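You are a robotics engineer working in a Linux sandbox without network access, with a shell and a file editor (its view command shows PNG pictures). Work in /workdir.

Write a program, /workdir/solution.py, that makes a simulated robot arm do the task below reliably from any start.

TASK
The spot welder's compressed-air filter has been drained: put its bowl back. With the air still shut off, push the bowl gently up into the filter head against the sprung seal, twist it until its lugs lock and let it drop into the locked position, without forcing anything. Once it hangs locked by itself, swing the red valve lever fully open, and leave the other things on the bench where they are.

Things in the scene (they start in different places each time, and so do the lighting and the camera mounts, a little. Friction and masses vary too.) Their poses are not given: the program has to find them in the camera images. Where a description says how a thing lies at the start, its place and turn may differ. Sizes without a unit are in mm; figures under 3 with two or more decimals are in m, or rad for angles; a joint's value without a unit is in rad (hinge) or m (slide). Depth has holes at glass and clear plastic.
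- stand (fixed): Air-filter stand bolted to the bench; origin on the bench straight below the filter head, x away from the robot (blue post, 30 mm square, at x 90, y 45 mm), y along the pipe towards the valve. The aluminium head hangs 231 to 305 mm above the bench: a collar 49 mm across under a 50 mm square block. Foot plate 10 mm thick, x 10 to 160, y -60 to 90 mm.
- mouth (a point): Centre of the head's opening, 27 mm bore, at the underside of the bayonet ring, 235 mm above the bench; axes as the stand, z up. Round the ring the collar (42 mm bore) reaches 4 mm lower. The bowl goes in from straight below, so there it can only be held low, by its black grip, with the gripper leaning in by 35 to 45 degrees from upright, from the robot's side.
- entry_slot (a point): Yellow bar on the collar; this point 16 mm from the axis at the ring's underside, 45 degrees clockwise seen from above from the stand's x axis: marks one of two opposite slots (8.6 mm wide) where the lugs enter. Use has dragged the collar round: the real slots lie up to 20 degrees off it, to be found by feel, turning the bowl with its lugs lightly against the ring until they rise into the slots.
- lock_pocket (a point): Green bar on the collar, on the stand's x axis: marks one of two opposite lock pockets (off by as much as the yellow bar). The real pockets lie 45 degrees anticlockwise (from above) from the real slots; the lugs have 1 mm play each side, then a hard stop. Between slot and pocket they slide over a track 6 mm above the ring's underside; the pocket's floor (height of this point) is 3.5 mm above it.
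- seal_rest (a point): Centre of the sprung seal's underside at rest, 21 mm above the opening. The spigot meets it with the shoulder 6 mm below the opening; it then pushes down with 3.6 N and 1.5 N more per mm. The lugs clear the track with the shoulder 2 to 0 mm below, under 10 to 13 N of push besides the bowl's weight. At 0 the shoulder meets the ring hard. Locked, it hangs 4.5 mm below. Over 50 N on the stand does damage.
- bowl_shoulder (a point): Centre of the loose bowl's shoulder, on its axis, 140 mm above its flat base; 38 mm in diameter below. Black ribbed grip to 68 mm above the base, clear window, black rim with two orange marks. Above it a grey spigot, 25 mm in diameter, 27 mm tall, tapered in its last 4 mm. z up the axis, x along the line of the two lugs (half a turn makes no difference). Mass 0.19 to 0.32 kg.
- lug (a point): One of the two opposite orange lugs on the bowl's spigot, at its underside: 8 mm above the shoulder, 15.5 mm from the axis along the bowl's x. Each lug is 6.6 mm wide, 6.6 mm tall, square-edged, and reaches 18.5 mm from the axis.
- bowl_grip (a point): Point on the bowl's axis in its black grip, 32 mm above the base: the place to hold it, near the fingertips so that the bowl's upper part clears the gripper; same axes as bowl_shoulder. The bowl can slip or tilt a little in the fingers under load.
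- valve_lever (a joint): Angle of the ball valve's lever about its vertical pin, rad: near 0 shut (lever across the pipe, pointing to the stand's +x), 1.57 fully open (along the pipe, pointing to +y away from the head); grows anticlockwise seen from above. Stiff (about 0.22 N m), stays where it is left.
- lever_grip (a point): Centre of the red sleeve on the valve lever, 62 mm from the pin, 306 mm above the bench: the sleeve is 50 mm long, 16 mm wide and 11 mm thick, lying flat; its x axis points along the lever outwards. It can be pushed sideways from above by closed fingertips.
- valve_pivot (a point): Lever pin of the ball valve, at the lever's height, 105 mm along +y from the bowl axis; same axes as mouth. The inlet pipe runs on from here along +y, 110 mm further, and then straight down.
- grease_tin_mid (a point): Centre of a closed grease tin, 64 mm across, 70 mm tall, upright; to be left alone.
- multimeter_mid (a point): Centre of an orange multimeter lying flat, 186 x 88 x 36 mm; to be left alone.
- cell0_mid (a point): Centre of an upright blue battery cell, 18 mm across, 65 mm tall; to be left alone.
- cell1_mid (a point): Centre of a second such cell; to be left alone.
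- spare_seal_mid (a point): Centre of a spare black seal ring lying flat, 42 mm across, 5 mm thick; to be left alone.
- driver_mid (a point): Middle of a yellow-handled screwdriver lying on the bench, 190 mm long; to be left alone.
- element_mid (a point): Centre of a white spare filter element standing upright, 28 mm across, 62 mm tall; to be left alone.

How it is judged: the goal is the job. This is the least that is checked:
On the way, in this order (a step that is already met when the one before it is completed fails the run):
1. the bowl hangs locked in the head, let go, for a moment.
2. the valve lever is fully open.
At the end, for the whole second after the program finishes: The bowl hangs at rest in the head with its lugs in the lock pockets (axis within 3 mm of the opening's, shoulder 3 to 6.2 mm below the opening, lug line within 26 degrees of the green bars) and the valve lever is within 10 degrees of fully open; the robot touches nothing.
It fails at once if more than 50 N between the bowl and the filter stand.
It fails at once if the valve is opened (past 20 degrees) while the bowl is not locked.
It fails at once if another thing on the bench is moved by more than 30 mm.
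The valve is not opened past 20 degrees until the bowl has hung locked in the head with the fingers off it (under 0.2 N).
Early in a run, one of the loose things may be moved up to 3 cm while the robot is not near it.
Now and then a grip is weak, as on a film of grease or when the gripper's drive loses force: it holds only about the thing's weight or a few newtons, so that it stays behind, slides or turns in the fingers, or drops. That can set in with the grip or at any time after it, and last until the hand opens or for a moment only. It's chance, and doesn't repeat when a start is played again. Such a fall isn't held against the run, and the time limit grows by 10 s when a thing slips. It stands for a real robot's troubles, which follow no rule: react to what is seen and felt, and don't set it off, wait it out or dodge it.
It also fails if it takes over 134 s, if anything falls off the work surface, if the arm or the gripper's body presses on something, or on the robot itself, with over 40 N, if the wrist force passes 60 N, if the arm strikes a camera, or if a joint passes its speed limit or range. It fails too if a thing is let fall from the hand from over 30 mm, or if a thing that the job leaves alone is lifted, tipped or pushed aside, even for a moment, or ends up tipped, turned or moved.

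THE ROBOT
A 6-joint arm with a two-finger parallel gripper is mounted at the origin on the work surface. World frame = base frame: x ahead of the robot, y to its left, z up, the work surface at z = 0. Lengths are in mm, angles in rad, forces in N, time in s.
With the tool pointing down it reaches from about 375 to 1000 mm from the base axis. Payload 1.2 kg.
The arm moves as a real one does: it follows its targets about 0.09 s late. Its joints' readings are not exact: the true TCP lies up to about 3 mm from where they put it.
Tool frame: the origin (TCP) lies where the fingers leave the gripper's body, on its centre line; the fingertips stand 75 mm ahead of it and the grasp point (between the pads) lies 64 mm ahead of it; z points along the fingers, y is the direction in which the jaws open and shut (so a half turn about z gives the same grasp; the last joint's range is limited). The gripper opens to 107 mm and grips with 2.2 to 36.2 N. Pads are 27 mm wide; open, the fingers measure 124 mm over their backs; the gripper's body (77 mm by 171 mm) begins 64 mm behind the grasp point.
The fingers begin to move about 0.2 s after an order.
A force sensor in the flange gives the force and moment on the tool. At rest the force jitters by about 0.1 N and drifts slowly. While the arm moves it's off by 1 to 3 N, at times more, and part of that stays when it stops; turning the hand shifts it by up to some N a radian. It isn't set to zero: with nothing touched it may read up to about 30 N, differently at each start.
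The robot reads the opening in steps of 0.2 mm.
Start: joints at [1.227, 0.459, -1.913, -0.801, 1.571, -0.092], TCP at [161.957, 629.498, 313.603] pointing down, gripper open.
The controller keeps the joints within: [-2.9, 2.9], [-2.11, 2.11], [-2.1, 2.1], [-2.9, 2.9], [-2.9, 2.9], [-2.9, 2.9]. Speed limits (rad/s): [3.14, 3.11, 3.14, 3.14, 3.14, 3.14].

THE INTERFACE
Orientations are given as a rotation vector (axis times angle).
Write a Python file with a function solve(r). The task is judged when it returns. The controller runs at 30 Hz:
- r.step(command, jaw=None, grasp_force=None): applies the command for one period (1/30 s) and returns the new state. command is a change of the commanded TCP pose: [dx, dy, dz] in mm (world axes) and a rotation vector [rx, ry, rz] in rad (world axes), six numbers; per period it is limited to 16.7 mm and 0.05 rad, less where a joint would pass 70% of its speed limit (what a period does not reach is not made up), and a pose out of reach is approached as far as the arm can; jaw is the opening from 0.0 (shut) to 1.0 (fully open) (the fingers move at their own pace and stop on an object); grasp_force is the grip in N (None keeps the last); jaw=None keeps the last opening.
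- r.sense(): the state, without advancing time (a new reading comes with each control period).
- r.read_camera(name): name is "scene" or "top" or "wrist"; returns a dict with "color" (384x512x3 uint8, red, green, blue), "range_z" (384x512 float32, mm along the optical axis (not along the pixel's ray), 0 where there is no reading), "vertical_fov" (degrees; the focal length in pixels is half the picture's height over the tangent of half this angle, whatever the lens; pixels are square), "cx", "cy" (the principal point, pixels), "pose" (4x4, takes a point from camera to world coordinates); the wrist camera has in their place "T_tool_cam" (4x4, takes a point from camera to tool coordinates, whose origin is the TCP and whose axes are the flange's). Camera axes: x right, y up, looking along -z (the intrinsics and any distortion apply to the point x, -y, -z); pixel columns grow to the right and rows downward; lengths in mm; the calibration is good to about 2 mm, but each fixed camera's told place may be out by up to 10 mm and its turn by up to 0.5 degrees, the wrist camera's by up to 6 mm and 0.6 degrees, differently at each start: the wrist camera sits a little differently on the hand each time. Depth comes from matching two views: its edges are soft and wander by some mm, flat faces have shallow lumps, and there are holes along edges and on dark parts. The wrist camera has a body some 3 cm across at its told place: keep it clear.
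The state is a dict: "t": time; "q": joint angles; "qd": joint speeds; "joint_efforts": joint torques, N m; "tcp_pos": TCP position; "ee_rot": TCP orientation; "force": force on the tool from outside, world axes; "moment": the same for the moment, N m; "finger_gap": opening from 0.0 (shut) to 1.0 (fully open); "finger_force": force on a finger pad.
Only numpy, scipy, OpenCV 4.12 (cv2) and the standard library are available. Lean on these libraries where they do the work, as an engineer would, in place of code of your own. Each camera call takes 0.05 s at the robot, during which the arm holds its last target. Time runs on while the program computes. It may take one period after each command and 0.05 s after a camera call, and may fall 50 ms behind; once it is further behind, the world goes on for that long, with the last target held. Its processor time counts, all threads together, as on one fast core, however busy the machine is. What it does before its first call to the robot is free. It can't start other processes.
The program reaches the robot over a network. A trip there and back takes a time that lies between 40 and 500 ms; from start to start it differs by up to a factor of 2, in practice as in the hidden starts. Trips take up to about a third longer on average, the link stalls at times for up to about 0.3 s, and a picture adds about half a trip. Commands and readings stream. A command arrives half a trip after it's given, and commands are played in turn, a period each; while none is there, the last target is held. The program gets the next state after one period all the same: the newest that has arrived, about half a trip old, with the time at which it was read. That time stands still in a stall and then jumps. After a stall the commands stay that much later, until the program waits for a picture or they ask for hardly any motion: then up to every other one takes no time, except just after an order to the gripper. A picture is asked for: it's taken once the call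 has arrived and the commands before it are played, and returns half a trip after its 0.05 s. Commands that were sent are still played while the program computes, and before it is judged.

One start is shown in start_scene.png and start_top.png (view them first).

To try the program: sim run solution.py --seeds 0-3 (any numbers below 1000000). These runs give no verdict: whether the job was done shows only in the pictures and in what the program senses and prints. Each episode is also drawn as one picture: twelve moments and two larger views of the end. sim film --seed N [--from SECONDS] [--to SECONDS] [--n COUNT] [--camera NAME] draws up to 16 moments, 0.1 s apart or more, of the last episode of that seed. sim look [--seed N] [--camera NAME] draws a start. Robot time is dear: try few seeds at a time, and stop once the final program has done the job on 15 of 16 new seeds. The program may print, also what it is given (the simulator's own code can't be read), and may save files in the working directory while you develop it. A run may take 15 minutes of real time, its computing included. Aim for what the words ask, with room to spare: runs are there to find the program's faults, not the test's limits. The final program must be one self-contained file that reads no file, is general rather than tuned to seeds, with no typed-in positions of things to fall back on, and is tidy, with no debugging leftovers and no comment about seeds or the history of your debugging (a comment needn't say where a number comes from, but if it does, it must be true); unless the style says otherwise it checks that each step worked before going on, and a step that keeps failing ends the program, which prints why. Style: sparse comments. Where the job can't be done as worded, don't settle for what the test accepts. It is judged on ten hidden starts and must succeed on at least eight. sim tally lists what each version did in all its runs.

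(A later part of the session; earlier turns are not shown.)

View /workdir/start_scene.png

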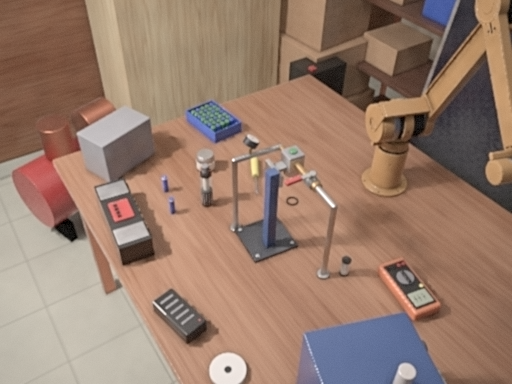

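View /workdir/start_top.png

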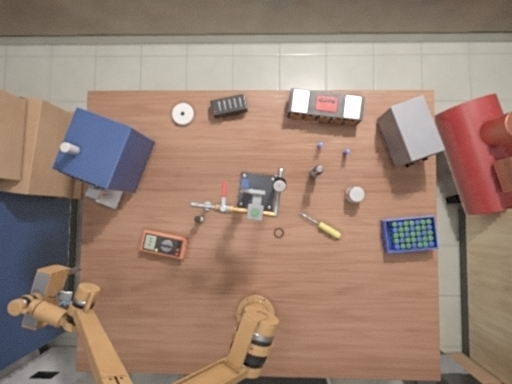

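```bash
cd /workdir; python3 - <<'E'
s=open('core.py').read()
def rep(a,b,n=1):
    global s
    assert s.count(a)>=1,a
    s=s.replace(a,b)
rep("    low = spheres[spheres[:, 2] < 200]\n","")
a=s.index("            aside = np.linalg.norm(low");b=s.index("        if least < need")
s=s[:a]+'''            bottom, top = hold[2] - sink, hold[2] + SPIGOT_EDGE
            to_bowl = to_cylinder(spheres[:, :3], at_height(hold, (bottom + top) / 2), UP, (top - bottom) / 2, BOWL_R)
            least = min(least, (to_bowl - spheres[:, 3]).min())
'''+s[b:]
rep('''def tall_spheres(top, head, yaw):
    """Tall things beyond the robot other than the stand."""''','''def tall_spheres(top, head, yaw, bowl):
    """Tall things beyond the robot, other than the stand and the bowl."""''')
rep("(points[:, 2] > 200) & (points[:, 0] > 350) & (flat_distance(points, head) < 650)]","(points[:, 2] > 110) & (points[:, 0] > 350) & (flat_distance(points, head) < 950)]\n    if bowl is not None:\n        points = points[flat_distance(points, bowl) > 50]")
rep("spheres, 9, sink) >= 9","spheres, 12, sink) >= 12")
open('core.py','w').write(s)
s=open('job.py').read()
rep('''        self.tall = tall_spheres(top, head, yaw)
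''','''        self.bowl = self.first_place = rough_bowl(top, head)
        self.tall = tall_spheres(top, head, yaw, self.bowl)
''')
rep('''top
        self.bowl = self.first_place = rough_bowl(top, head)
''','''top
''')
rep('''            self.set_hold(hold_at(self.hold, self.seal() + depth, self.hold[3] + min(left, rate * DT)))
''','''            trim = self.trim[2]
            self.set_hold(hold_at(self.hold, self.seal() + depth, self.hold[3] + min(left, rate * DT)))
            if (self.trim[2] - trim) * (self.push() - 12) > 0 and abs(self.push() - 12) > 1:
                self.trim[2] = trim
''')
rep('''            if not self.creep(tip_at_ring + 10.5, 4., 6., yielding=True) or self.hold[2] > tip_at_ring + 8.5:''','''            if not self.creep(tip_at_ring + 10.5, 3.2, 5., yielding=True) or self.hold[2] > tip_at_ring + 8.5:''')
rep("for a in (0, 180, 90, 270)]","for a in (90, 270, 0, 180)]")
rep('''        if seen is None:
            return False
        on_bench_already''','''        if seen is None:
            self.lower_to_bench(0, 12.)
            return False
        on_bench_already''')
rep('''            seen = see_grip(self.arm.picture(), self.hold)
            if seen is None:
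                return False
        landing = self.hold[2] - seen[0] + self.sight_bias
        if seen[0] > NEAR_BENCH:
            self.move_to(max(landing, 0) + 4, speed=70.)
        self.tare()
        while self.hold[2] > max(landing, 0) - 2 and self.push() > -4:
            self.set_hold(shifted(self.hold, up=0 if self.arm.stalled() else -4 * DT))
        return True
''','''            seen = see_grip(self.arm.picture(), self.hold)
            if seen is None:
                self.lower_to_bench(0, 12.)
                return False
        landing = max(self.hold[2] - seen[0] + self.sight_bias, 0)
        if seen[0] > NEAR_BENCH:
            self.move_to(landing + 4, speed=70.)
        self.lower_to_bench(landing - 2, 4.)
        return True

    def lower_to_bench(self, z, speed):
        """Go down towards z until what is in the fingers touches."""
        empty = self.arm.state["finger_gap"] * FULL_GAP < 10
        if empty or route_clearance([self.hold, hold_at(self.hold, z, self.hold[3])], self.spheres(), 3) < 3:
            return
        self.tare()
        while self.hold[2] > z and self.push() > -4:
            self.set_hold(shifted(self.hold, up=0 if self.arm.stalled() else -speed * DT))
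''')
rep("self.lower_to_bench(0, 12.)","self.lower_to_bench(0, 7.)")
open('job.py','w').write(s)
import re
full=open('core.py').read()+open('job.py').read()
open('dbg.py','w').write(full)
full=re.sub(r'self\.say\(f"the lugs are in the slots DBG.*','self.say("the lugs are in the slots")',full)
full=re.sub(r'.*self\.say\(f"DBG.*\n','',full)
open('solution.py','w').write(full)
E
for i in 1 2 3; do OMP_NUM_THREADS=1 python3 synth.py $i > s$i.txt 2>&1 & done; wait; cat s1.txt s2.txt s3.txt; grep -c DBG solution.py; wc -l solution.py; awk 'length>120{print FILENAME": "FNR}' solution.py; sed -n 1,520p solution.py
```

```bash
cd /workdir; sed -n '520,$p' solution.py
```

```text
Counter({'ok': 60, 'narrow': np.int64(13), 'regrasp': np.int64(13), 'turned': 10}) 0.7
turn there is no free way to grasp the bowl and carry it to the head r455 be3 yaw1 bowl[ 611. -224.] loc[ 151. -248.] lug-29 tin[  3. -95.]
turn there is no free way to grasp the bowl and carry it to the head r623 be8 yaw10 bowl[ 531. -147.] loc[-127. -220.] lug-49 tin[-130.  -23.]
Counter({'ok': 58, 'narrow': np.int64(17), 'regrasp': np.int64(14), 'turned': 8}) 1.8
turn there is no free way to grasp the bowl and carry it to the head r622 be18 yaw-10 bowl[ 412. -158.] loc[-118. -375.] lug-59 tin[  47. -127.]
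turn there is no free way to grasp the bowl and carry it to the head r572 be-4 yaw-1 bowl[ 540. -221.] loc[ -28. -185.] lug-94 tin[-103.    5.]
Counter({'ok': 58, 'narrow': np.int64(8), 'turned': 7, 'regrasp': np.int64(6)}) 0.8
0
1155 solution.py
solution.py: 319
solution.py: 440
solution.py: 542
"""Refit the air-filter bowl in its bayonet head, then open the ball valve."""
from collections import deque
from itertools import product

import cv2
import numpy as np
from scipy.ndimage import map_coordinates
from scipy.optimize import least_squares
from scipy.spatial import cKDTree
from scipy.spatial.transform import Rotation

DEG = np.pi / 180
DT = 1 / 30
UP = np.array([0., 0., 1.])

# Arm geometry.
SHOULDER_Z, UPPER_ARM, FOREARM, WRIST_LINK, WRIST_OFFSET, HAND = 263.58, 518.4, 379.15, 153.79, 59.96, 142.69
FLANGE = np.array([[0., -1, 0], [0, 0, -1], [1, 0, 0]])
JOINT_LIMITS = np.array([2.86, 2.08, 2.088, 2.86, 2.86, 2.86])
FLIPPED = np.array([0.45, 0.05, -1.35, 2.6, -1.57, 0.])
CAMERA_AT = np.array([70.5, 20.3, -83.1])
FULL_GAP, FULL_GRIP = 107., 36.2

# Bowl and head; bowl heights are above its base.
GRIP_Z, SHOULDER, LUG_TOP, SPIGOT_EDGE, BOWL_TOP, BOWL_R = 32., 140., 154.6, 163., 167., 19.
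MOUTH_Z, CAP_Z, CAP_R, LEVER_Z = 235., 307.5, 12., 306.
SEARCH_FROM, SEARCH_SPAN, ON_TRACK_TURN, LOCK_TURN = -69 * DEG, 48 * DEG, 14 * DEG, 45 * DEG
NEAR_BENCH, LIFT_Z, CARRY_Z, UNDER_Z = 15., 24., 86., 59.
LEAN = 45 * DEG
PICK_GAP, LIGHT_PUSH, BOWL_WEIGHT = 66., 6.5, 2.5
# Heights of the bowl above where its spigot first touches the seal, and how far the arm's
# height readings fall below the truth when the hand leans sideways instead of outwards.
IN_POCKET, ON_TRACK, OVER_TRACK, SIDE_DRIFT = 1.5, 4., 5.1, 1.3


class Failure(Exception):
    """The job cannot go on."""


class Setback(Exception):
    """The bowl has to be put down and picked up afresh."""


def rz(a):
    c, s = np.cos(a), np.sin(a)
    return np.array([[c, -s, 0], [s, c, 0], [0, 0, 1]])


def ry(a):
    c, s = np.cos(a), np.sin(a)
    return np.array([[c, 0, s], [0, 1, 0], [-s, 0, c]])


def rotmat(v):
    return cv2.Rodrigues(np.asarray(v, float))[0]


def rotvec(R):
    return Rotation.from_matrix(R).as_rotvec()


def heading(a):
    return np.array([np.cos(a), np.sin(a), 0.])


def bearing(p):
    return np.arctan2(p[1], p[0])


def wrap(a, period=2 * np.pi):
    return (a + period / 2) % period - period / 2


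def at_height(p, z):
    return np.array([p[0], p[1], z])


# ---------------------------------------------------------------- kinematics

def tool(azimuth, lean):
    """Fingers leaning from straight down towards the azimuth, wrist camera underneath."""
    return rz(azimuth) @ ry(np.pi - lean)


def forward(q):
    pitch = np.cumsum([q[1], -q[2], q[3]])
    links = np.array([UPPER_ARM, FOREARM, WRIST_LINK])
    R = rz(q[0]) @ ry(pitch[2]) @ rz(q[4]) @ ry(-q[5]) @ FLANGE
    wrist = rz(q[0]) @ [links @ np.sin(pitch), WRIST_OFFSET, SHOULDER_Z + links @ np.cos(pitch)]
    return wrist + HAND * R[:, 2], R


def inverse(p, R):
    """Joint angles with the wrist flipped (fifth joint negative)."""
    wrist = p - HAND * R[:, 2]
    reach = np.sqrt(max(wrist[0] ** 2 + wrist[1] ** 2 - WRIST_OFFSET ** 2, 1.))
    q1 = bearing(wrist) - np.arctan2(WRIST_OFFSET, reach)
    M = rz(-q1) @ R @ FLANGE.T
    pitch = np.arctan2(-M[2, 1], M[0, 1]) % (2 * np.pi)
    x, z = reach - WRIST_LINK * np.sin(pitch), wrist[2] - SHOULDER_Z - WRIST_LINK * np.cos(pitch)
    bend = np.arccos(np.clip((x * x + z * z - UPPER_ARM ** 2 - FOREARM ** 2) / (2 * UPPER_ARM * FOREARM), -1, 1))
    q2 = np.arctan2(x, z) - np.arctan2(FOREARM * np.sin(bend), UPPER_ARM + FOREARM * np.cos(bend))
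    return np.array([q1, q2, -bend, pitch - q2 - bend, -np.arccos(M[1, 1]), -np.arctan2(-M[1, 2], -M[1, 0])])


def reachable(p, R):
    q = inverse(p, R)
    return bool(np.all(abs(q) < JOINT_LIMITS) and q[2] < -0.35 and q[4] < -0.35)


def hold_pose(hold):
    """TCP pose for a hold (x, y, z of the bowl's base, azimuth of the gripper)."""
    R = tool(hold[3], LEAN)
    # The bowl's axis passes far enough out on the pads to clear the lump on the gripper's back.
    return hold[:3] + GRIP_Z * UP - 64 * R[:, 2] - 4.6 * heading(hold[3]), R


def along(waypoints, step=18.):
    """Evenly spaced holds on the straight legs between waypoints."""
    points = [waypoints[0]]
    for a, b in zip(waypoints, waypoints[1:]):
        points += list(np.linspace(a, b, int(np.linalg.norm((b - a) * [1, 1, 1, 170]) / step) + 2)[1:])
    return points


# ---------------------------------------------------------------- clearance

def rod(a, b, radius):
    n = int(np.linalg.norm(np.subtract(b, a)) / 9) + 2
    return np.c_[np.linspace(a, b, n), np.full(n, radius)]


def stand_spheres(origin, yaw):
    parts = [rod((0, -68, 280), (0, 212, 280), 9), rod((0, 212, 280), (0, 212, 0), 9),
             rod((0, -68, 280), (148, -68, 280), 9), rod((148, -68, 280), (148, -68, 0), 9),
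             rod((0, 85, 280), (0, 125, 280), 16), rod((0, 105, 303), (82, 105, 303), 11),
             rod((95, -68, 326), (96, -68, 327), 23), rod((90, 45, 0), (90, 45, 285), 21),
             rod((25, 0, 270), (66, 0, 270), 18), rod((66, -20, 270), (66, 50, 270), 18),
             rod((0, 0, 298), (0, 0, 300), 13)]
    parts += [rod((x, y, 263), (x, y, 303), 2) for x, y in product((-23, 0, 23), repeat=2)]
    parts += [rod(23 * heading(a) + 233 * UP, 23 * heading(a) + 260 * UP, 2) for a in np.arange(12) * 30 * DEG]
    spheres = np.vstack(parts)
    spheres[:, :3] = spheres[:, :3] @ rz(yaw).T + at_height(origin, 0)
    return spheres


def to_segment(points, a, b):
    d, v = np.subtract(b, a), points - a
    return np.linalg.norm(v - np.clip(v @ d / (d @ d), 0, 1)[:, None] * d, axis=1)


def to_cylinder(points, centre, axis, half_length, radius):
    axial = (points - centre) @ axis
    radial = np.linalg.norm(points - centre - axial[:, None] * axis, axis=1)
    return np.hypot(np.maximum(abs(axial) - half_length, 0), np.maximum(radial - radius, 0))


def to_box(points, half_sizes, centre):
    return np.linalg.norm(np.maximum(abs(points - centre) - half_sizes, 0), axis=1)


def clearance(p, R, spheres, gap=PICK_GAP):
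    """Least distance from the hand, wrist and forearm to spheres (x, y, z, radius)."""
    spheres = spheres[np.linalg.norm(spheres[:, :3] - p, axis=1) < 360]
    if not len(spheres):
        return 99.
    q = inverse(p, R)
    world, local = spheres[:, :3], (spheres[:, :3] - p) @ R
    wrist, side = p - HAND * R[:, 2], rz(q[0])[:, 1]
    hinge = wrist - WRIST_LINK * (rz(q[0]) @ ry(q[1] - q[2] + q[3]))[:, 2]
    elbow = hinge - FOREARM * (rz(q[0]) @ ry(q[1] - q[2]))[:, 2]
    distance = np.min([
        to_box(local, (23, 86, 49), (0, 0, -57)),
        to_box(np.c_[local[:, 0], abs(local[:, 1]), local[:, 2]], (14, 5, 42), (0, gap / 2 + 4, 33)),
        to_segment(local, (-38, 0, -18), (-30, 0, -35)) - 16,
        np.linalg.norm(local - CAMERA_AT, axis=1) - 22,
        to_segment(local, (0, 0, -110), (0, 0, -170)) - 23,
        to_segment(world, hinge, wrist) - 24,
        to_cylinder(world, hinge - 49 * side, side, 64, 31),
        to_segment(world, hinge - 50 * side, elbow - 50 * side) - 24], axis=0)
    return (distance - spheres[:, 3]).min()


def route_clearance(waypoints, spheres, need, sink=None):
    """Least clearance on a route of holds; gives up as soon as it is under what is needed.

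    With `sink` the bowl is in the hand and has to stay clear even if it slides down that far."""
    holds = along(waypoints)
    poses = [hold_pose(h) for h in holds]
    if not all(reachable(*pose) for pose in poses):
        return -99.
    least = 99.
    for hold, pose in zip(holds, poses):
        least = min(least, clearance(*pose, spheres))
        if sink is not None:
            bottom, top = hold[2] - sink, hold[2] + SPIGOT_EDGE
            to_bowl = to_cylinder(spheres[:, :3], at_height(hold, (bottom + top) / 2), UP, (top - bottom) / 2, BOWL_R)
            least = min(least, (to_bowl - spheres[:, 3]).min())
        if least < need:
            break
    return least


# ---------------------------------------------------------------- vision

class View:
    """One picture; `mount` is the wrist camera's correction (shift, turn)."""

    def __init__(self, shot, state=None, mount=None):
        self.shot, self.state, self.mount = shot, state, mount
        self.rgb, self.depth = shot["color"], shot["range_z"]
        self.hue, self.sat, self.val = cv2.split(cv2.cvtColor(self.rgb, cv2.COLOR_RGB2HSV))
        self.focal = self.rgb.shape[0] / 2 / np.tan(shot["vertical_fov"] * DEG / 2)
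        self.centre = np.array([shot["cx"], shot["cy"]])

    def camera(self, mount=None):
        if self.state is None:
            return self.shot["pose"][:3, 3], self.shot["pose"][:3, :3]
        mount = self.mount if mount is None else mount
        T, R = self.shot["T_tool_cam"], rotmat(self.state["ee_rot"])
        return self.state["tcp_pos"] + R @ (T[:3, 3] + mount[:3]), R @ T[:3, :3] @ rotmat(mount[3:])

    def project(self, points, mount=None):
        """Column, row and depth of world points."""
        origin, R = self.camera(mount)
        c = (points - origin) @ R * [1, -1, -1]
        return np.concatenate([self.centre + self.focal * c[..., :2] / c[..., 2:], c[..., 2:]], axis=-1)

    def unproject(self, u, v, depth):
        origin, R = self.camera()
        rays = np.stack([(u - self.centre[0]) / self.focal, (self.centre[1] - v) / self.focal, -np.ones_like(u)], -1)
        return origin + (rays * np.asarray(depth)[..., None]) @ R.T

    def cloud(self):
        v, u = np.indices(self.depth.shape)
        return self.unproject(u, v, np.where(self.depth > 0, self.depth, np.nan))

    def sample(self, image, points):
        uv = self.project(points)
        return map_coordinates(image.astype(np.float32), [uv[..., 1], uv[..., 0]], order=1)

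    def green(self, saturation=65):
        return (self.hue > 40) & (self.hue < 92) & (self.sat > saturation)

    def red(self):
        return ((self.hue < 6) | (self.hue > 170)) & (self.sat > 90)

    def smooth(self):
        """Pixels away from depth edges."""
        return cv2.morphologyEx(self.depth, cv2.MORPH_GRADIENT, np.ones((3, 3))) < 0.04 * self.depth


def blobs(mask, least=1):
    """Connected regions, largest first."""
    _, labels, stats, _ = cv2.connectedComponentsWithStats(mask.astype(np.uint8))
    areas = stats[1:, cv2.CC_STAT_AREA]
    return [labels == i + 1 for i in np.argsort(-areas) if areas[i] >= least]


def flat_distance(points, p):
    return np.linalg.norm(points[..., :2] - p[:2], axis=-1)


def on_bench(points):
    return (points[..., 0] > 200) & (points[..., 0] < 850) & (abs(points[..., 1]) < 600)


def rough_stand(top):
    """The head's green cap, and the turn at which the stand's model covers most of the high points."""
    points = top.cloud()
    high = on_bench(points) & (abs(points[..., 2] - 295) < 40)
    greenness = cv2.blur(top.rgb.astype(np.float32) @ np.float32([-1, 1.5, -0.5]), (5, 5))
    greenness[~(high & top.green(25))] = 0
    for cap in blobs(greenness > greenness.max() / 2, 4):
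        head = at_height(np.median(points[cap], axis=0), CAP_Z)
        near = points[high & (flat_distance(points, head) < 230)] - head
        model = stand_spheres(np.zeros(3), 0)
        tree = cKDTree(model[model[:, 2] > 260, :2])
        yaws = bearing(head) + np.arange(-60, 61, 2) * DEG
        misfit = [np.minimum(tree.query((near @ rz(yaw))[:, :2])[0], 30).mean() for yaw in yaws]
        if min(misfit) < 16:
            return head, yaws[np.argmin(misfit)]
    return None


def rough_bowl(top, head):
    """The one slim, free-standing thing of the bowl's height."""
    points = top.cloud()
    found = []
    for blob in blobs(on_bench(points) & (points[..., 2] > 100), 8):
        part = points[blob]
        height = np.percentile(part[:, 2], 85)
        centre = np.median(part[part[:, 2] > height - 15], axis=0)
        if len(part) < 200 and abs(height - BOWL_TOP) < 30 and flat_distance(centre, head) > 60:
            rise = points[..., 2][flat_distance(points, centre) < 45].max() - height
            found.append((abs(height - BOWL_TOP) + rise - min(len(part), 50), at_height(centre, BOWL_TOP)))
    return min(found, key=lambda f: f[0])[1] if found else None


def see_cap(view, near):
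    """Column, row and depth of the middle of the head's green cap, from its outline."""
    points = view.cloud()
    found = blobs(view.green(35) & (flat_distance(points, near) < 45) & (points[..., 2] > CAP_Z - 15), 100)
    if not found:
        return None
    v, u = np.nonzero(found[0])
    depth = np.median(view.depth[found[0]]) + 4
    rough = view.unproject(u.mean(), v.mean(), depth)
    spokes = np.array([heading(a) for a in np.arange(72) * 5 * DEG])
    radii = np.arange(4, 24, 0.1)
    probes = rough + spokes[:, None] * radii[:, None]
    # Greenness relative to brightness is much the same in shade and in light, and nil in shadows on the block.
    profile = view.sample(view.rgb @ np.float32([-0.5, 1, -0.5]) / (view.val + 60.), probes)
    inside, outside = np.percentile(profile[:, radii < 10], 20), np.median(profile[:, radii > 18])
    edge = np.argmax((profile < outside + 0.4 * (inside - outside)) & (radii > 9), axis=1)
    outline = view.project(probes[np.arange(len(spokes)), edge])[:, :2].astype(np.float32)
    hull = cv2.moments(cv2.convexHull(outline))
    width = np.ptp(outline[:, 0]) * depth / view.focal
    return np.array([hull["m10"] / hull["m00"], hull["m01"] / hull["m00"], depth + 1]) if abs(width - 2 * CAP_R) < 3 else None


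def rough_spigot(view, near):
    points = view.cloud()
    tops = blobs((flat_distance(points, near) < 60) & (abs(points[..., 2] - BOWL_TOP) < 9) & (view.sat < 70), 60)
    return np.median(points[tops[0]], axis=0) if tops else None


def see_spigot(view, centre):
    """Column, row and depth of the spigot's top, seen from above: a grey disc in a black ring."""
    depth = view.project(centre)[2]
    centre = view.unproject(*view.project(centre)[:2], depth + 4)
    spokes = np.array([heading(a) for a in np.arange(72) * 5 * DEG])
    radii = np.arange(8, 17, 0.2)
    grey = view.rgb[..., 2]
    for _ in range(2):
        profile = view.sample(grey, centre + spokes[:, None] * radii[:, None])
        edge = radii[2:-2][np.argmax(profile[:, :-4] - profile[:, 4:], axis=1)]
        fit = least_squares(lambda c: spokes[:, :2] @ c[:2] + c[2] - edge, [0, 0, 12.5], loss="cauchy", f_scale=0.3)
        centre[:2] += fit.x[:2]
    if abs(fit.x[2] - 12.3) > 1.5 or np.median(abs(fit.fun)) > 0.5:
        return None
    return view.project(centre)


def lug_angle(views, axis):
    """Direction of the line through the two orange lugs."""
    angles = np.arange(180) * DEG
    patch = np.array([(s * r, t, 0) for s in (-1, 1) for r in (14, 15, 16, 17) for t in np.arange(-3.5, 3.6)])
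    points = np.array([patch @ rz(a).T for a in angles]) + at_height(axis, LUG_TOP)
    score = sum(v.sample(v.rgb[..., 0].astype(int) - v.rgb[..., 2], points).mean(axis=1) for v in views)
    weight = np.maximum(score - (score.max() + np.median(score)) / 2, 0)
    return np.angle(weight @ np.exp(2j * angles)) / 2


def see_grip(view, hold):
    """Base height, forward offset and forward tilt of the bowl between the fingers, or None."""
    local = (view.cloud()[view.smooth()] - at_height(hold, 0)) @ rz(hold[3])
    strip = local[(abs(local[:, 1]) < 7) & (abs(local[:, 0] + BOWL_R) < 30)
                  & (local[:, 2] > NEAR_BENCH - 2) & (local[:, 2] < hold[2] + 62)]
    if len(strip) < 120:
        return None
    strip = strip[np.argsort(strip[:, 2])]
    runs = np.split(strip, np.nonzero(strip[4:, 2] - strip[:-4, 2] > 4)[0] + 2)
    runs = [run for run in runs if len(run) > 100 and np.ptp(run[:, 2]) > 25]
    if not runs:
        return None
    strip = runs[0][runs[0][:, 2] < runs[0][0, 2] + 52]
    fit = least_squares(lambda x: x[0] * (strip[:, 2] - hold[2] - GRIP_Z) + x[1] - BOWL_R - strip[:, 0],
                        [0., np.median(strip[:, 0]) + BOWL_R], loss="soft_l1")
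    return np.percentile(strip[abs(fit.fun) < max(3, np.median(abs(fit.fun))), 2], 0.5), fit.x[1], fit.x[0]


def see_lever(view, pivot, yaw):
    """The valve lever's angle, from the top face of its red sleeve."""
    points = view.cloud()[view.red() & view.smooth()]
    points = points[(abs(points[:, 2] - LEVER_Z - 4) < 10) & (abs(flat_distance(points, pivot) - 62) < 32)]
    if len(points) < 60:
        return None
    points = points[points[:, 2] > np.percentile(points[:, 2], 70) - 1.5]
    return np.percentile(wrap(bearing((points - pivot).T) - yaw), [10, 90]).mean()


def adjust(sightings, heights):
    """Fit the landmarks and the wrist camera's mounting error to sightings (view, landmark number, pixel)."""
    def residuals(x):
        marks = x[6:].reshape(-1, 3)
        seen = [(view.project(marks[i], x[:6]) - pixel) / [0.5, 0.5, 2] for view, i, pixel in sightings]
        return np.r_[np.ravel(seen), x[:3] / 3, x[3:6] / 0.005, (marks[:, 2] - heights) / 1.5]

    start = {i: view.unproject(*pixel) for view, i, pixel in sightings}
    fit = least_squares(residuals, np.r_[np.zeros(6), np.ravel([start[i] for i in range(len(heights))])],
                        x_scale="jac")
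    return fit.x[:6], fit.x[6:].reshape(-1, 3), abs(fit.fun).max()


def pipe_yaw(views, head, rough):
    """The stand's turn, from the top of the pipe that runs through the head."""
    points = np.vstack([v.cloud()[v.smooth()] for v in views])
    local = (points - head) @ rz(rough)
    local = local[(abs(local[:, 0]) < 35) & (local[:, 1] > 35) & (local[:, 1] < 200) & (abs(local[:, 2] + 26) < 9)]
    if len(local) < 200:
        return rough

    def off_surface(x):
        across = (local @ rz(x[0]))[:, 0]
        return np.hypot(across, local[:, 2] + CAP_Z - 280) - np.where(abs(local[:, 1] - 105) < 31, 14, 7.5)

    return rough + least_squares(off_surface, [0.], loss="cauchy").x[0]


def tall_spheres(top, head, yaw, bowl):
    """Tall things beyond the robot, other than the stand and the bowl."""
    points = top.cloud()[::3, ::3].reshape(-1, 3)
    points = points[(points[:, 2] > 110) & (points[:, 0] > 350) & (flat_distance(points, head) < 950)]
    if bowl is not None:
        points = points[flat_distance(points, bowl) > 50]
    points = points[to_box(((points - head) @ rz(yaw))[:, :2], (90, 150), (70, 65)) > 35]
    return np.c_[points, np.full(len(points), 8.)]


def clutter_spheres(clouds, bowl, stand):
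    """Things on the bench as columns of spheres, without the bowl and the stand."""
    points = np.vstack(clouds)
    points = points[(points[:, 2] > 24) & (points[:, 2] < 200) & (flat_distance(points, bowl) > 32)
                    & ((flat_distance(points, bowl) < 420) | (flat_distance(points, stand) < 320))
                    & (np.hypot(points[:, 0], points[:, 1]) > 200)]
    cells, index, count = np.unique(np.round(points[:, :2] / 10), axis=0, return_inverse=True, return_counts=True)
    height = np.zeros(len(cells))
    np.maximum.at(height, index.ravel(), points[:, 2])
    columns = np.c_[cells * 10, height - 4, np.full(len(cells), 4.)][count >= 2]
    return np.vstack([columns, columns * [1, 1, 0.6, 1]])


# ---------------------------------------------------------------- motion

def timing(path, speed=350., turn=1.2, ramp=0.35):
    """One parameter value per period for path(0..1) -> pose, with speed in mm/s and turn in rad/s."""
    knots = np.linspace(0, 1, 41)
    poses = [path(k) for k in knots]
    times = np.cumsum([0] + [max(np.linalg.norm(b[0] - a[0]) / speed, np.linalg.norm(rotvec(b[1] @ a[1].T)) / turn, 1e-5)
                             for a, b in zip(poses, poses[1:])])
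    n = int((times[-1] + ramp) / DT) + 1
    pace = np.minimum(np.minimum(np.arange(1, n + 1), np.arange(n, 0, -1)), ramp / DT)
    return np.interp(np.cumsum(pace) / pace.sum() * times[-1], times, knots)


class Arm:
    """Keeps the commanded pose and streams motions to the robot."""

    def __init__(self, robot):
        self.robot = robot
        self.state = robot.sense()
        self.mount = np.zeros(6)
        self.history, self.stale = [self.state], 0
        self.obstacles = np.zeros((0, 4))
        self.adopt_pose()

    def adopt_pose(self):
        self.p, self.R = self.state["tcp_pos"].copy(), rotmat(self.state["ee_rot"])

    def send(self, p, R, **gripper):
        self.state = self.robot.step(np.r_[p - self.p, rotvec(R @ self.R.T)], **gripper)
        self.p, self.R = p, R
        self.stale += 1
        if self.state["t"] > self.history[-1]["t"]:
            self.history.append(self.state)
            self.stale = 0

    def stalled(self):
        return self.stale > 2

    def wait(self, seconds, **gripper):
        for _ in range(max(round(seconds / DT), 1)):
            self.send(self.p, self.R, **gripper)

    def settle(self, seconds=0.15):
        """Wait until the readings are from after the last command."""
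        start = self.state["t"]
        for _ in range(90):
            self.wait(DT)
            recent = [s for s in self.history[-20:] if s["t"] >= self.state["t"] - seconds]
            spread = np.ptp([np.r_[s["tcp_pos"], 150 * s["q"][3:]] for s in recent], axis=0).max()
            if self.state["t"] > start + 0.45 + seconds and len(recent) > 2 and spread < 0.15:
                return

    def follow(self, path, **pace):
        for k in timing(path, **pace):
            self.send(*path(k))

    def line(self, p, R=None, **pace):
        p0, R0 = self.p, self.R
        turn = np.zeros(3) if R is None else rotvec(R @ R0.T)
        self.follow(lambda k: (p0 + k * (p - p0), rotmat(k * turn) @ R0), **pace)

    def way_to(self, p, R):
        """A free path in joint space, arching over the obstacles where needed, or None."""
        q0, q1 = inverse(self.p, self.R), inverse(p, R)
        for arch in (0, 0.06, 0.12, 0.2, 0.3):
            def path(k):
                return forward(q0 + k * (q1 - q0) - [0, arch * (1 - (2 * k - 1) ** 4), 0, 0, 0, 0])

            if all(clearance(*path(k), self.obstacles, FULL_GAP) > 14 for k in np.linspace(0.05, 0.95, 16)):
                return path
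        return None

    def travel(self, p, R):
        path = self.way_to(p, R) if reachable(p, R) else None
        if path is None:
            raise Failure("no free way to the next pose")
        self.follow(path)

    def flip_wrist(self):
        """With the wrist as it starts, the elbow cannot fold enough to lean in low so near the base."""
        q0 = self.state["q"]
        crossing = q0[4] / (q0[4] - FLIPPED[4])
        pitch0, pitch1 = (q[1] - q[2] + q[3] for q in (q0, FLIPPED))

        def path(k):
            # The hand's pitch stands still while the fifth joint passes its singularity.
            q = q0 + k * (FLIPPED - q0)
```

```text
            q = q0 + k * (FLIPPED - q0)
            share = np.interp(k, [0, crossing - 0.08, crossing + 0.08, 1], [0, 0.5, 0.5, 1])
            q[3] = pitch0 + share * (pitch1 - pitch0) - q[1] + q[2]
            return forward(q)

        self.follow(path, speed=450., turn=1.35)
        self.settle()
        self.adopt_pose()
        if self.state["q"][4] > -0.5:
            raise Failure("the wrist did not turn over")

    def picture(self, name="wrist"):
        if name != "wrist":
            return View(self.robot.read_camera(name))
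        self.wait(0.3)
        shot = self.robot.read_camera(name)
        self.wait(2 * DT)
        return View(shot, self.state, self.mount)

    def look(self, target, azimuths, lean, distance, slant):
        """Picture of the target along a ray `slant` from straight down, or as near to that as is free."""
        options = product((0, -30, 40, 80, 120), azimuths, np.arange(0, 0.65, 0.05))
        for farther, azimuth, extra in sorted(options, key=lambda o: abs(o[0]) / 100 + abs(o[1] - azimuths[0]) + 3 * o[2]):
            R = tool(azimuth, lean + extra)
            p = target - (distance + farther) * tool(azimuth, max(slant, lean + extra - 0.17))[:, 2] - R @ CAMERA_AT
            if not reachable(p, R):
                continue
            path = clearance(p, R, self.obstacles, FULL_GAP) > 22 and self.way_to(p, R)
            if path:
                self.follow(path)
                return self.picture()
        raise Failure("no free place to look from")


# ---------------------------------------------------------------- planning

def hold_at(p, z, azimuth):
    return np.array([p[0], p[1], z, azimuth])


def shifted(hold, back=0., up=0., direction=None):
    return hold + np.r_[up * UP - back * heading(hold[3] if direction is None else direction), 0]


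def pick_route(grasp):
    return [shifted(grasp, 85, 175), shifted(grasp, 60, 60), grasp]


def turning_range(head, yaw, stand):
    """The last unbroken run of gripper azimuths, from the stand's x axis, that are free with the bowl in the head."""
    free = []
    for psi in np.arange(110, -11, -5) * DEG:
        if route_clearance([hold_at(head, z, yaw + psi) for z in (76, 88)], stand, 5) >= 5:
            free.insert(0, psi)
        elif len(free) > 7:
            break
        else:
            free = []
    return free


def carry_route(start, under, spheres):
    """From over the bench to under the head: straight if it can be, otherwise by a via point."""
    entries = [[shifted(under, 62, CARRY_Z - UNDER_Z, d), shifted(under, 62, 0, d), under]
               for d in under[3] + np.array([35, 0, 70, -35]) * DEG]
    entries = [entry for entry in entries if route_clearance(entry, spheres, 7, 0) >= 7]
    for sink, entry in product((60, 0), entries):
        middle = (start + entry[0]) / 2
        vias = [base + np.r_[out * heading(bearing(base)), 0]
                for out in (0, -50, 50, -100, 100) for base in (middle, np.r_[start[:3], under[3]],
                                                          np.r_[middle[:3], under[3]], np.r_[middle[:3], start[3]])]
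        for via in vias:
            if route_clearance([start, via, entry[0]], spheres, 12, sink) >= 12:
                return [start, via] + entry
    return None


def plan_fitting(bowl, lug, head, yaw, stand, clutter):
    """A grasp from which the bowl can be carried in and turned: (grasp, route, free azimuths at the head).

    `lug` is the turn that separates the lugs from where the search for the slots begins."""
    spheres = np.vstack([stand, clutter])
    free = turning_range(head, yaw, stand)
    for span in (SEARCH_SPAN, SEARCH_SPAN / 2):
        starts = [psi for psi in free if psi + span + ON_TRACK_TURN <= free[-1]]
        for psi in sorted(starts, key=lambda a: abs(a - 9 * DEG)):
            azimuth = bearing(bowl) + wrap(lug + psi - bearing(bowl), np.pi)
            for side in (0, -np.sign(azimuth - bearing(bowl))):
                grasp = hold_at(bowl, 0, azimuth + side * np.pi)
                lifted = shifted(grasp, up=CARRY_Z)
                if route_clearance(pick_route(grasp) + [lifted], spheres, 10) >= 10:
                    route = carry_route(lifted, hold_at(head, UNDER_Z, yaw + psi), spheres)
                    if route:
                        return grasp, route, (yaw + free[0], yaw + free[-1])
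    return None


def exit_route(low, yaw, spheres):
    """From a hold with the fingers open round the bowl, back and up."""
    azimuths = [low[3], *sorted(yaw + np.arange(20, 96, 15) * DEG, key=lambda a: abs(a - low[3]))]
    for (back, rise), azimuth, unturn in product(((165, 230), (85, 230), (85, 175)), azimuths, (0, 0.6)):
        turned = hold_at(low, low[2], azimuth)
        away = shifted(turned, back, 0 if low[2] > UNDER_Z else 60)
        route = [low, turned, away, shifted(turned, back, rise) - [0, 0, 0, unturn * (azimuth - bearing(low))]]
        if route_clearance(route, spheres, 5) >= 5:
            return route
    return None


def plan_turn(bowl, lug, head, yaw, stand, clutter):
    """A grasp, at the top of the grip to clear things near by, and a turn after which the bowl can be fitted."""
    spheres = np.vstack([stand, clutter])
    grasps = {a: hold_at(bowl, 28, bearing(bowl) + a * DEG) for a in sorted(range(-105, 106, 15), key=abs)}
    grasps = {a: grasp for a, grasp in grasps.items() if route_clearance(pick_route(grasp), spheres, 10) >= 10}
    for turn in (45, -45, 30, -30, 60, -60, 15, -15, 75, -75, 90, -90):
        routes = ([shifted(grasp, up=LIFT_Z), shifted(grasps[a + turn], up=LIFT_Z)]
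                  for a, grasp in grasps.items() if a + turn in grasps)
        route = next((route for route in routes if route_clearance(route, spheres, 10) >= 10), None)
        if route and plan_fitting(bowl, lug + turn * DEG, head, yaw, stand, clutter):
            return shifted(route[0], up=-LIFT_Z), route[1]
    raise Failure("there is no free way to grasp the bowl and carry it to the head")


# ---------------------------------------------------------------- the job

class Job:
    def __init__(self, robot):
        self.arm = Arm(robot)
        self.hold, self.search_from, self.carrying = None, SEARCH_FROM, False
        self.trim, self.recent = np.zeros(3), deque(maxlen=24)
        self.zero, self.sag = np.zeros(3), np.zeros(3)
        self.sight_bias, self.offset_bias = 2., 0.5

    def say(self, text):
        print(f"{self.arm.state['t']:6.1f} s  {text}")

    def run(self):
        self.survey()
        held = False
        for _ in range(5):
            try:
                if not held:
                    self.fetch()
                self.carry()
                self.fit()
                break
            except Setback as reason:
                self.say(f"{reason}: taking a new grip")
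                self.carrying = False
                held = self.recover()
        else:
            raise Failure("the bowl could not be fitted in five tries")
        self.say("the bowl hangs locked")
        self.withdraw()
        self.open_valve()

    # Looking

    def survey(self):
        arm = self.arm
        for _ in range(3):
            top = arm.picture("top")
            stand = rough_stand(top)
            if stand:
                break
        else:
            raise Failure("the filter stand is not seen")
        head, yaw = stand
        self.bowl = self.first_place = rough_bowl(top, head)
        self.tall = tall_spheres(top, head, yaw, self.bowl)
        arm.obstacles = np.vstack([stand_spheres(head, yaw), self.tall])
        arm.flip_wrist()
        self.cap_sightings = []
        for side, lean in ((-0.55, 0.55), (0.75, 0.7), (0.1, 0.5), (-0.2, 0.7)):
            view = arm.look(head, [bearing(head) + side], lean, 225, lean + 0.22)
            pixel = see_cap(view, head)
            if pixel is not None:
                self.cap_sightings.append((view, 0, pixel))
            if len(self.cap_sightings) == 2:
                break
        else:
            raise Failure("the filter head is not seen from close by")
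        self.head, self.yaw, self.rough_head, self.top = head, yaw, head, top
        self.find_bowl()

    def find_bowl(self):
        """Two views from above, which also calibrate the wrist camera and fix the head's position."""
        arm, sightings = self.arm, []
        for sign in (1, -1, 1, -1, 1):
            if self.bowl is None:
                arm.travel(*forward(FLIPPED))
                arm.settle()
                self.bowl = rough_bowl(arm.picture("top"), self.head)
            if self.bowl is None:
                continue
            view = arm.look(self.bowl, bearing(self.bowl) + sign * np.array([0.85, 0.6, 0.35, 0.1]), 0.12, 220, 0)
            self.bowl = rough_spigot(view, self.bowl)
            pixel = None if self.bowl is None else see_spigot(view, self.bowl)
            if pixel is not None:
                sightings = sightings[-1:] + [(view, 1, pixel)]
            if len(sightings) == 2 and pixel is not None:
                mount, marks, misfit = adjust(self.cap_sightings + sightings, np.array([CAP_Z, SPIGOT_EDGE]))
                if misfit < 4:
                    break
        else:
            raise Failure("the bowl is not seen standing on the bench")
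        arm.mount[:], (self.head, self.bowl) = mount, marks
        views = [s[0] for s in self.cap_sightings + sightings]
        self.yaw = pipe_yaw(views[:2], self.head, self.yaw)
        self.lug = lug_angle(views[2:], self.bowl)
        self.stand = stand_spheres(self.head, self.yaw)
        arm.obstacles = self.fixtures = np.vstack([self.stand, self.tall])
        points = np.vstack([v.cloud()[v.smooth() & (v.depth > 190)] for v in views[:2]]
                           + [self.top.cloud()[self.top.smooth()] + self.head - self.rough_head])
        if self.first_place is not None:
            points = points[flat_distance(points, self.first_place + self.head - self.rough_head) > 38]
        points = [points] + [v.cloud()[v.smooth() & (v.depth > 190)] for v in views[2:]]
        self.clutter = clutter_spheres(points, self.bowl, self.head)
        self.say(f"head at {self.head[:2].round(1)}, turned {self.yaw / DEG:.0f} deg; "
                 f"bowl at {self.bowl[:2].round(1)}, lugs at {self.lug / DEG:.0f} deg")

    def check_grip(self, fresh=False):
        seen = see_grip(self.arm.picture(), self.hold)
        if seen is None or abs(seen[1]) > 5 or abs(seen[2]) > 3 * DEG:
            raise Setback("the bowl is not upright in the fingers")
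        bias = seen[0] - self.height()
        if abs(bias - self.sight_bias) > (4.5 if fresh else 2.5):
            raise Setback("the bowl has slid in the fingers")
        self.sight_bias, self.offset_bias = bias, np.clip(seen[1], -1, 1.5)

    def seen_height(self):
        seen = see_grip(self.arm.picture(), self.hold)
        return -np.inf if seen is None else seen[0] - self.sight_bias

    # Moving with the bowl

    def set_hold(self, hold):
        """Command a hold. In the head, trim away the arm's give under load, which its own servo leaves."""
        if self.carrying and max(s["finger_force"] for s in self.arm.history[-8:]) < FULL_GRIP / 3:
            raise Setback("the grip has lost its force")
        self.hold = hold
        self.recent.append(hold[:3])
        if not self.in_head():
            self.trim -= self.trim.clip(-0.3, 0.3)
        elif not self.arm.stalled():
            at, slack = self.measured()[:3], np.array([0.3, 0.3, 0.08])
            error = at.clip(np.min(self.recent, axis=0) - slack, np.max(self.recent, axis=0) + slack) - at
            self.trim = (self.trim + error.clip(-2, 2) * 1.1 * DT).clip(-5, 5)
        self.arm.send(*hold_pose(hold + np.r_[self.trim, 0]))

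    def in_head(self):
        return flat_distance(self.hold, self.head) < 12 and self.hold[2] > MOUTH_Z - LUG_TOP + 5.5

    def move(self, *waypoints, **pace):
        holds = np.array([self.hold, *waypoints])
        lengths = np.cumsum(np.r_[0, np.linalg.norm(np.diff(holds, axis=0) * [1, 1, 1, 170], axis=1) + 1e-6])

        def hold(k):
            return np.array([np.interp(k * lengths[-1], lengths, column) for column in holds.T])

        for k in timing(lambda k: hold_pose(hold(k)), **pace):
            self.set_hold(hold(k))

    def move_to(self, z=None, azimuth=None, **pace):
        self.move(hold_at(self.hold, self.hold[2] if z is None else z, self.hold[3] if azimuth is None else azimuth),
                  **pace)

    def rest(self, seconds):
        for _ in range(round(seconds / DT)):
            self.set_hold(self.hold)

    def measured(self):
        """The hold according to the joint readings, taken at the bowl's shoulder."""
        R = rotmat(self.arm.state["ee_rot"])
        p0, R0 = hold_pose(np.zeros(4))
        shoulder = self.arm.state["tcp_pos"] + R @ R0.T @ (SHOULDER * UP - p0)
        return np.r_[shoulder - SHOULDER * UP + self.sag, self.hold[3] + wrap(bearing(R[:, 2]) - self.hold[3])]

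    def height(self):
        return self.measured()[2]

    def reading(self, key, samples=2):
        return np.mean([s[key] for s in self.arm.history[-samples:]], axis=0)

    def tare(self):
        self.arm.settle()
        self.zero = self.reading("force", 5)

    def push(self, samples=2):
        """Upward push on the head, besides the bowl's weight."""
        return self.zero[2] - self.reading("force", samples)[2]

    def creep(self, z, speed, limit, yielding=False):
        """Go straight up or down to z; stop, and return True, when the push passes the limit."""
        arm, sign, arrived = self.arm, np.sign(z - self.hold[2]), None
        while sign * (self.push() - limit) < 0:
            step = np.zeros(4)
            if not arm.stalled():
                step[2] = np.clip(z - self.hold[2], -speed * DT, speed * DT)
                if yielding:
                    aside = (self.reading("force", 4) - self.zero)[:2]
                    step[:2] = (aside - aside.clip(-2, 2)).clip(-6, 6) * 0.2 * DT
            self.set_hold(self.hold + step)
            if abs(z - self.hold[2]) < 1e-6:
                arrived = arrived or arm.state["t"]
                if abs(self.height() - z) < 0.3 or arm.state["t"] > arrived + 2:
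                    return False
        self.set_hold(hold_at(self.hold, self.height(), self.hold[3]))
        return True

    def grip(self, gap):
        """Open to the gap, or close on the bowl if it is 0."""
        arm = self.arm
        arm.wait(0.3, jaw=gap / FULL_GAP, grasp_force=FULL_GRIP)
        for _ in range(75):
            arm.wait(DT)
            gaps = [s["finger_gap"] * FULL_GAP for s in arm.history[-4:]]
            if np.ptp(gaps) < 0.3 and (abs(gaps[-1] - gap) < 3 or gap == 0 and gaps[-1] < 45):
                break
        if gap > 0 and gaps[-1] < gap - 5:
            raise Failure("the fingers do not open")
        return abs(gaps[-1] - 2 * BOWL_R) < 3

    # Fetching

    def spheres(self):
        return np.vstack([self.stand, self.clutter])
< truncated lines 328-338 >
...f.gripped_for = self.search_from
        self.pick(grasp)

    def pick(self, grasp):
        arm, (high, near, _) = self.arm, pick_route(grasp)
        arm.obstacles = np.vstack([self.fixtures, rod(at_height(self.bowl, 0), at_height(self.bowl, 150), BOWL_R)])
        arm.wait(DT, jaw=PICK_GAP / FULL_GAP)
        arm.travel(*hold_pose(high))
        arm.obstacles, self.hold = self.fixtures, high
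        self.move(near, speed=250.)
        self.move(grasp, speed=120.)
        if not self.grip(0):
            raise Setback("the fingers did not close on the bowl")
        self.move_to(grasp[2] + LIFT_Z, speed=60.)

    def carry(self):
        self.carrying = True
        self.check_grip(fresh=True)
        self.move(*self.route[:-1], speed=170., turn=0.8, ramp=0.5)
        self.check_grip()
        self.move(self.route[-1], speed=90.)

    def recover(self):
        """Stand the bowl on the bench and let go. True if it is then in the hand again, ready to be carried in."""
        if flat_distance(self.hold, self.head) < 12 and self.hold[2] > UNDER_Z:
            if self.creep(min(MOUTH_Z - LUG_TOP - 3, self.hold[2] - 1), 8., -14.):
                raise Failure("the bowl is stuck in the head")
            self.move_to(UNDER_Z, speed=50.)
        standing = self.put_down()
        self.grip(PICK_GAP)
        if standing and self.near_head() and self.regrip():
            return True
        self.bowl = at_height(self.hold, BOWL_TOP) if standing else None
        self.withdraw()
        self.find_bowl()
        return False

    def regrip(self):
        """So near the head the bowl cannot be seen from above; its lugs are taken to be as they were in the hand."""
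        seen = see_grip(self.arm.picture(), self.hold)
        if seen is None or abs(seen[2]) > 3 * DEG:
            return False
        grasp = hold_at(shifted(self.hold, self.offset_bias - seen[1]), 0,
                        self.hold[3] - self.search_from + self.gripped_for)
        low, under = shifted(grasp, up=UNDER_Z), self.route[-1]
        if route_clearance([self.hold, grasp, low], self.spheres(), 4) < 4:
            return False
        for via in (hold_at(low, UNDER_Z, under[3]), (low + under) / 2, hold_at(under, UNDER_Z, low[3])):
            if route_clearance([low, via, under], self.spheres(), 4, 0) >= 4:
                self.move(grasp, speed=80., turn=0.8)
                self.grip(0)
                self.move_to(LIFT_Z, speed=60.)
                self.route, self.gripped_for = [low, via, under], self.search_from
                return True
        return False

    def put_down(self):
        """Lower the bowl on to the nearest free spot; False if it is no longer between the fingers."""
        view = self.arm.picture()
        seen = see_grip(view, self.hold)
        if seen is None:
            self.lower_to_bench(0, 7.)
            return False
        on_bench_already = seen[0] < NEAR_BENCH
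        spot = self.hold if on_bench_already and not self.near_head() else self.free_spot(view)
        if not np.allclose(spot, self.hold):
            if on_bench_already:
                # It has slid down where the hand cannot follow: grip it afresh, high up, to move it.
                self.grip(2 * BOWL_R + 10)
                self.grip(0)
                self.move_to(self.hold[2] + 20, speed=50.)
            self.move(hold_at(spot, self.hold[2], spot[3]), speed=110., turn=0.8)
            seen = see_grip(self.arm.picture(), self.hold)
            if seen is None:
                self.lower_to_bench(0, 7.)
                return False
        landing = max(self.hold[2] - seen[0] + self.sight_bias, 0)
        if seen[0] > NEAR_BENCH:
            self.move_to(landing + 4, speed=70.)
        self.lower_to_bench(landing - 2, 4.)
        return True

    def lower_to_bench(self, z, speed):
        """Go down towards z until what is in the fingers touches."""
        empty = self.arm.state["finger_gap"] * FULL_GAP < 10
        if empty or route_clearance([self.hold, hold_at(self.hold, z, self.hold[3])], self.spheres(), 3) < 3:
            return
        self.tare()
        while self.hold[2] > z and self.push() > -4:
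            self.set_hold(shifted(self.hold, up=0 if self.arm.stalled() else -speed * DT))

    def near_head(self):
        return flat_distance(self.hold, self.head) < 110

    def free_spot(self, view):
        """The nearest hold under which the bench is bare and the hand can go down."""
        points = view.cloud()
        raised_or_black = (points[..., 2] > 7) | (view.val < 60) & (view.sat < 70)
        things = points[(points[..., 2] < 12) & raised_or_black & view.smooth()]
        things = np.vstack([things[flat_distance(things, self.hold) > BOWL_R + 3][::3], self.clutter[:, :3]])
        spheres, here = self.spheres(), self.hold
        for radius, turn, side in product((0, 45, 70, 100), (0, 25, 50, 75), (0, 35, -35, 70, 105, -70, 180)):
            spot = shifted(here, radius, direction=self.yaw + side * DEG) + [0, 0, 0, turn * DEG]
            to_foot_plate = to_box(((spot[:3] - self.head) @ rz(self.yaw))[None, :2], (75, 75), (85, 15))[0]
            if to_foot_plate < BOWL_R + 6 or (flat_distance(things, spot) < BOWL_R + 8).sum() > 3:
                continue
            if route_clearance([here, spot, hold_at(spot, 0, spot[3])], spheres, 6) >= 6:
                return spot
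        raise Failure("there is no free spot to put the bowl down")

    # Fitting

    def fit(self):
        self.enter_bore()
        slot = self.find_slot()
        self.check_grip()
        self.tare()
        if not self.creep(MOUTH_Z - SHOULDER + 0.5, 2.8, 2.2) or self.hold[2] < MOUTH_Z - SHOULDER - 11:
            raise Setback("the spigot does not meet the seal")
        self.say("the lugs are in the slots")
        self.touch, self.carrying = self.hold, False
        self.lock(slot + LOCK_TURN)

    def enter_bore(self):
        """Raise the spigot into the bore, trying round about if it meets the ring."""
        centre = self.hold.copy()
        tip_at_ring = MOUTH_Z - BOWL_TOP
        self.move_to(tip_at_ring - 3, speed=30.)
        self.tare()
        self.sag += (self.hold - self.measured())[:3]
        for offset in [np.zeros(3)] + [3.5 * heading(centre[3] + a * DEG) for a in (90, 270, 0, 180)]:
            self.move(hold_at(centre[:3] + offset, self.hold[2], centre[3]), speed=20., ramp=0.1)
            if not self.creep(tip_at_ring + 10.5, 3.2, 5., yielding=True) or self.hold[2] > tip_at_ring + 8.5:
                return
            self.say("the spigot met the ring")
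            self.move_to(tip_at_ring - 2, speed=20., ramp=0.1)
            self.check_grip()
        raise Setback("the spigot does not enter the bore")

    def find_slot(self):
        """Turn with the lugs lightly on the ring until they rise; returns the azimuth of the slots."""
        start, nominal = self.hold[3], MOUTH_Z - LUG_TOP
        if not self.creep(nominal + 5.4, 1.6, 3., yielding=True):
            return start + 2 * DEG
        ring = self.height()
        whole = start + SEARCH_FROM + SEARCH_SPAN - self.search_from + 5 * DEG
        last = min(whole, self.azimuths[1] - ON_TRACK_TURN)
        sweeps = [(1, last)] if last < whole else [(1, last), (-1, max(start - 12 * DEG, self.azimuths[0]))]
        for sign, end in sweeps:
            pressing, deadline = False, self.arm.state["t"] + 18
            while sign * (end - self.hold[3]) > 0:
                push, (z, azimuth) = self.push(), self.measured()[2:]
                if push > 25 or z > nominal + 7 or self.arm.state["t"] > deadline:
                    raise Setback("the lugs do not run lightly on the ring")
                if pressing and push < 2.3 or z > ring + 1.3:
                    slot = azimuth + sign * 3.5 * DEG
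                    self.move_to(azimuth=slot, turn=0.3, ramp=0.1)
                    if not self.creep(ring + 2.6, 2., 6.):
                        return slot
                    pressing, ring = False, self.height()
                    continue
                pressing = pressing or push > 4.5
                if push > 4:
                    ring += 0.05 * (z - ring)
                step = [0, 0, np.clip((LIGHT_PUSH - push) * 0.11, -1.5, 0.6), sign * pressing * 7.5 * DEG]
                self.set_hold(self.hold + np.multiply(step, 0 if self.arm.stalled() else DT))
            self.check_grip()
        # Where the arm cannot sweep the whole range with one grip, the next grip goes on from here.
        self.search_from = self.search_from + last - start - 6 * DEG if last < whole - 5 * DEG else SEARCH_FROM
        raise Setback("no slot was felt")

    def lock(self, goal):
        """Push against the seal, twist, let the lugs down and let go; go on from there if they are on the track."""
        for _ in range(6):
            self.creep(self.seal() + OVER_TRACK, 3., 19.)
            self.rest(0.5)
            reached = self.twist(min(goal, self.azimuths[1])) if self.push(5) > 7 else self.hold[3]
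            completed = goal - reached < 5 * DEG
            level = self.let_down(pull=2. if completed else 6.)
            # After a full twist the pocket is the likelier of the two rests.
            if level < (IN_POCKET + ON_TRACK) / 2 + (0.2 if completed else -0.5):
                return
            self.say("the lugs rest on the track: twisting on with a new grip")
            remaining = max(goal - reached, 6 * DEG)
            self.move_to(azimuth=max(min(self.hold[3], self.azimuths[1] - remaining), self.azimuths[0]), turn=0.8)
            self.move_to(self.seal() + ON_TRACK, speed=20., ramp=0.1)
            self.rest(0.4)
            self.tare()
            self.zero[2] -= BOWL_WEIGHT
            self.grip(0)
            goal = self.hold[3] + remaining
        raise Failure("the lugs do not drop into their pockets")

    def let_down(self, pull):
        """Lower the hand, let go only if the bowl then hangs, and return its height above the seal's rest."""
        seal = self.seal()
        for _ in range(3):
            held_back = self.creep(seal - 4.5, 1.7, -pull)
            felt, seen = self.hold[2] - seal + 0.3, self.seen_height() - seal
            if not held_back or felt < seen + 2:
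                break
        if not max(-0.8, felt - 2) < seen < OVER_TRACK + 2:
            raise Setback("the lugs did not catch")
        self.grip(PICK_GAP)
        self.rest(0.4)
        seen = self.seen_height() - seal
        if not -2 < seen < OVER_TRACK + 2:
            raise Setback("the bowl did not stay in the head")
        return (seen + felt) / 2 if held_back and abs(seen - felt) < 2 else seen

    def seal(self):
        """Height of the hold, at its present azimuth, at which the spigot touches the seal."""
        return self.touch[2] - SIDE_DRIFT * (np.sin(self.hold[3] - bearing(self.head))
                                             - np.sin(self.touch[3] - bearing(self.head)))

    def twist(self, goal):
        """Turn towards the goal, slowly at both ends; returns the azimuth up to which the bowl came along."""
        arm, start, depth, arrived = self.arm, self.hold[3], self.hold[2] - self.seal(), None
        while self.push() > 5.5 and self.reading("moment")[2] > self.reading("moment", 45)[2] - 0.6:
            left = goal - self.hold[3]
            rate = np.clip(2 * (min(self.hold[3] - start, left) - 2 * DEG), 6 * DEG, 16 * DEG)
            if arm.stalled():
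                rate = 0
            else:
                depth += 0.15 * (np.clip(self.push(), 10.5, 13.5) - self.push()) * DT
                depth = np.clip(depth, ON_TRACK + 0.2, OVER_TRACK + 0.8)
            trim = self.trim[2]
            self.set_hold(hold_at(self.hold, self.seal() + depth, self.hold[3] + min(left, rate * DT)))
            if (self.trim[2] - trim) * (self.push() - 12) > 0 and abs(self.push() - 12) > 1:
                self.trim[2] = trim
            if left < 1e-6:
                arrived = arrived or arm.state["t"]
                if self.measured()[3] > goal - 0.7 * DEG or arm.state["t"] > arrived + 1.2:
                    return goal
        reached = self.measured()[3]
        if self.push() > 5.5:
            self.move_to(azimuth=reached - 1.5 * DEG, turn=0.4, ramp=0.1)
        self.rest(0.7)
        return reached

    def withdraw(self):
        route = exit_route(shifted(self.hold, up=-7 * self.in_head()), self.yaw, self.spheres())
        if route is None:
            raise Failure("no free way to back off from the bowl")
        self.move(*route[:2], speed=150., turn=0.8)
        self.move(route[2], speed=250.)
        self.move(route[3])

    # The valve

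    def lever_pose(self, angle, rise=0.):
        """Closed fingertips against the clockwise side of the sleeve, with the lever at this angle."""
        R = tool(bearing(self.pivot), self.lever_lean)
        R = R @ rz(bearing(heading(self.yaw + angle) @ R * [-1, -1, 1]))
        return self.pivot + rz(self.yaw + angle) @ [58, -16.5, rise] - 67 * R[:, 2], R

    def open_valve(self):
        arm = self.arm
        self.pivot = at_height(self.head + rz(self.yaw) @ [0, 105, 0], self.head[2] - CAP_Z + LEVER_Z)
        seen = [see_lever(s[0], self.pivot, self.yaw) for s in self.cap_sightings]
        angle = np.mean([a for a in seen if a is not None] or [0.])
        for self.lever_lean in np.arange(0.3, 0.7, 0.05):
            if all(reachable(*self.lever_pose(a, 65)) for a in (-0.2, 0.3, 0.8, 1.6)):
                break
        arm.wait(DT, jaw=0., grasp_force=10.)
        for _ in range(3):
            self.swing_lever(angle)
            view = arm.look(self.pivot + 50 * heading(self.yaw + 1.2), self.yaw + np.array([0.6, 0.2]), 0.4, 250, 0.4)
            angle = see_lever(view, self.pivot, self.yaw)
            if angle is None:
                raise Failure("the valve lever is not seen")
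            self.say(f"valve lever at {angle / DEG:.0f} deg")
            if angle > 87 * DEG:
                return
        raise Failure("the valve lever does not open fully")

    def swing_lever(self, angle):
        arm, start = self.arm, angle - 8 * DEG
        arm.travel(*self.lever_pose(start, 50))
        arm.line(*self.lever_pose(start), speed=90.)
        angle = max(start, 85 * DEG)
        arm.follow(lambda k: self.lever_pose(start + k * (angle - start)), speed=45.)
        arm.settle()
        before = self.reading("force", 5)
        while angle < 93 * DEG and (before - self.reading("force")) @ heading(self.yaw + np.pi) < 4:
            angle += 0 if arm.stalled() else 2.2 * DEG * DT
            arm.send(*self.lever_pose(angle))
        arm.line(*self.lever_pose(angle - 7 * DEG), speed=60., ramp=0.15)
        arm.line(*self.lever_pose(angle - 7 * DEG, 55), speed=150.)


def solve(r):
    job = Job(r)
    try:
        job.run()
        job.say("done: the bowl is locked and the valve is open")
    except Failure as reason:
        job.say(f"stopped: {reason}")
    job.arm.wait(0.3)
```

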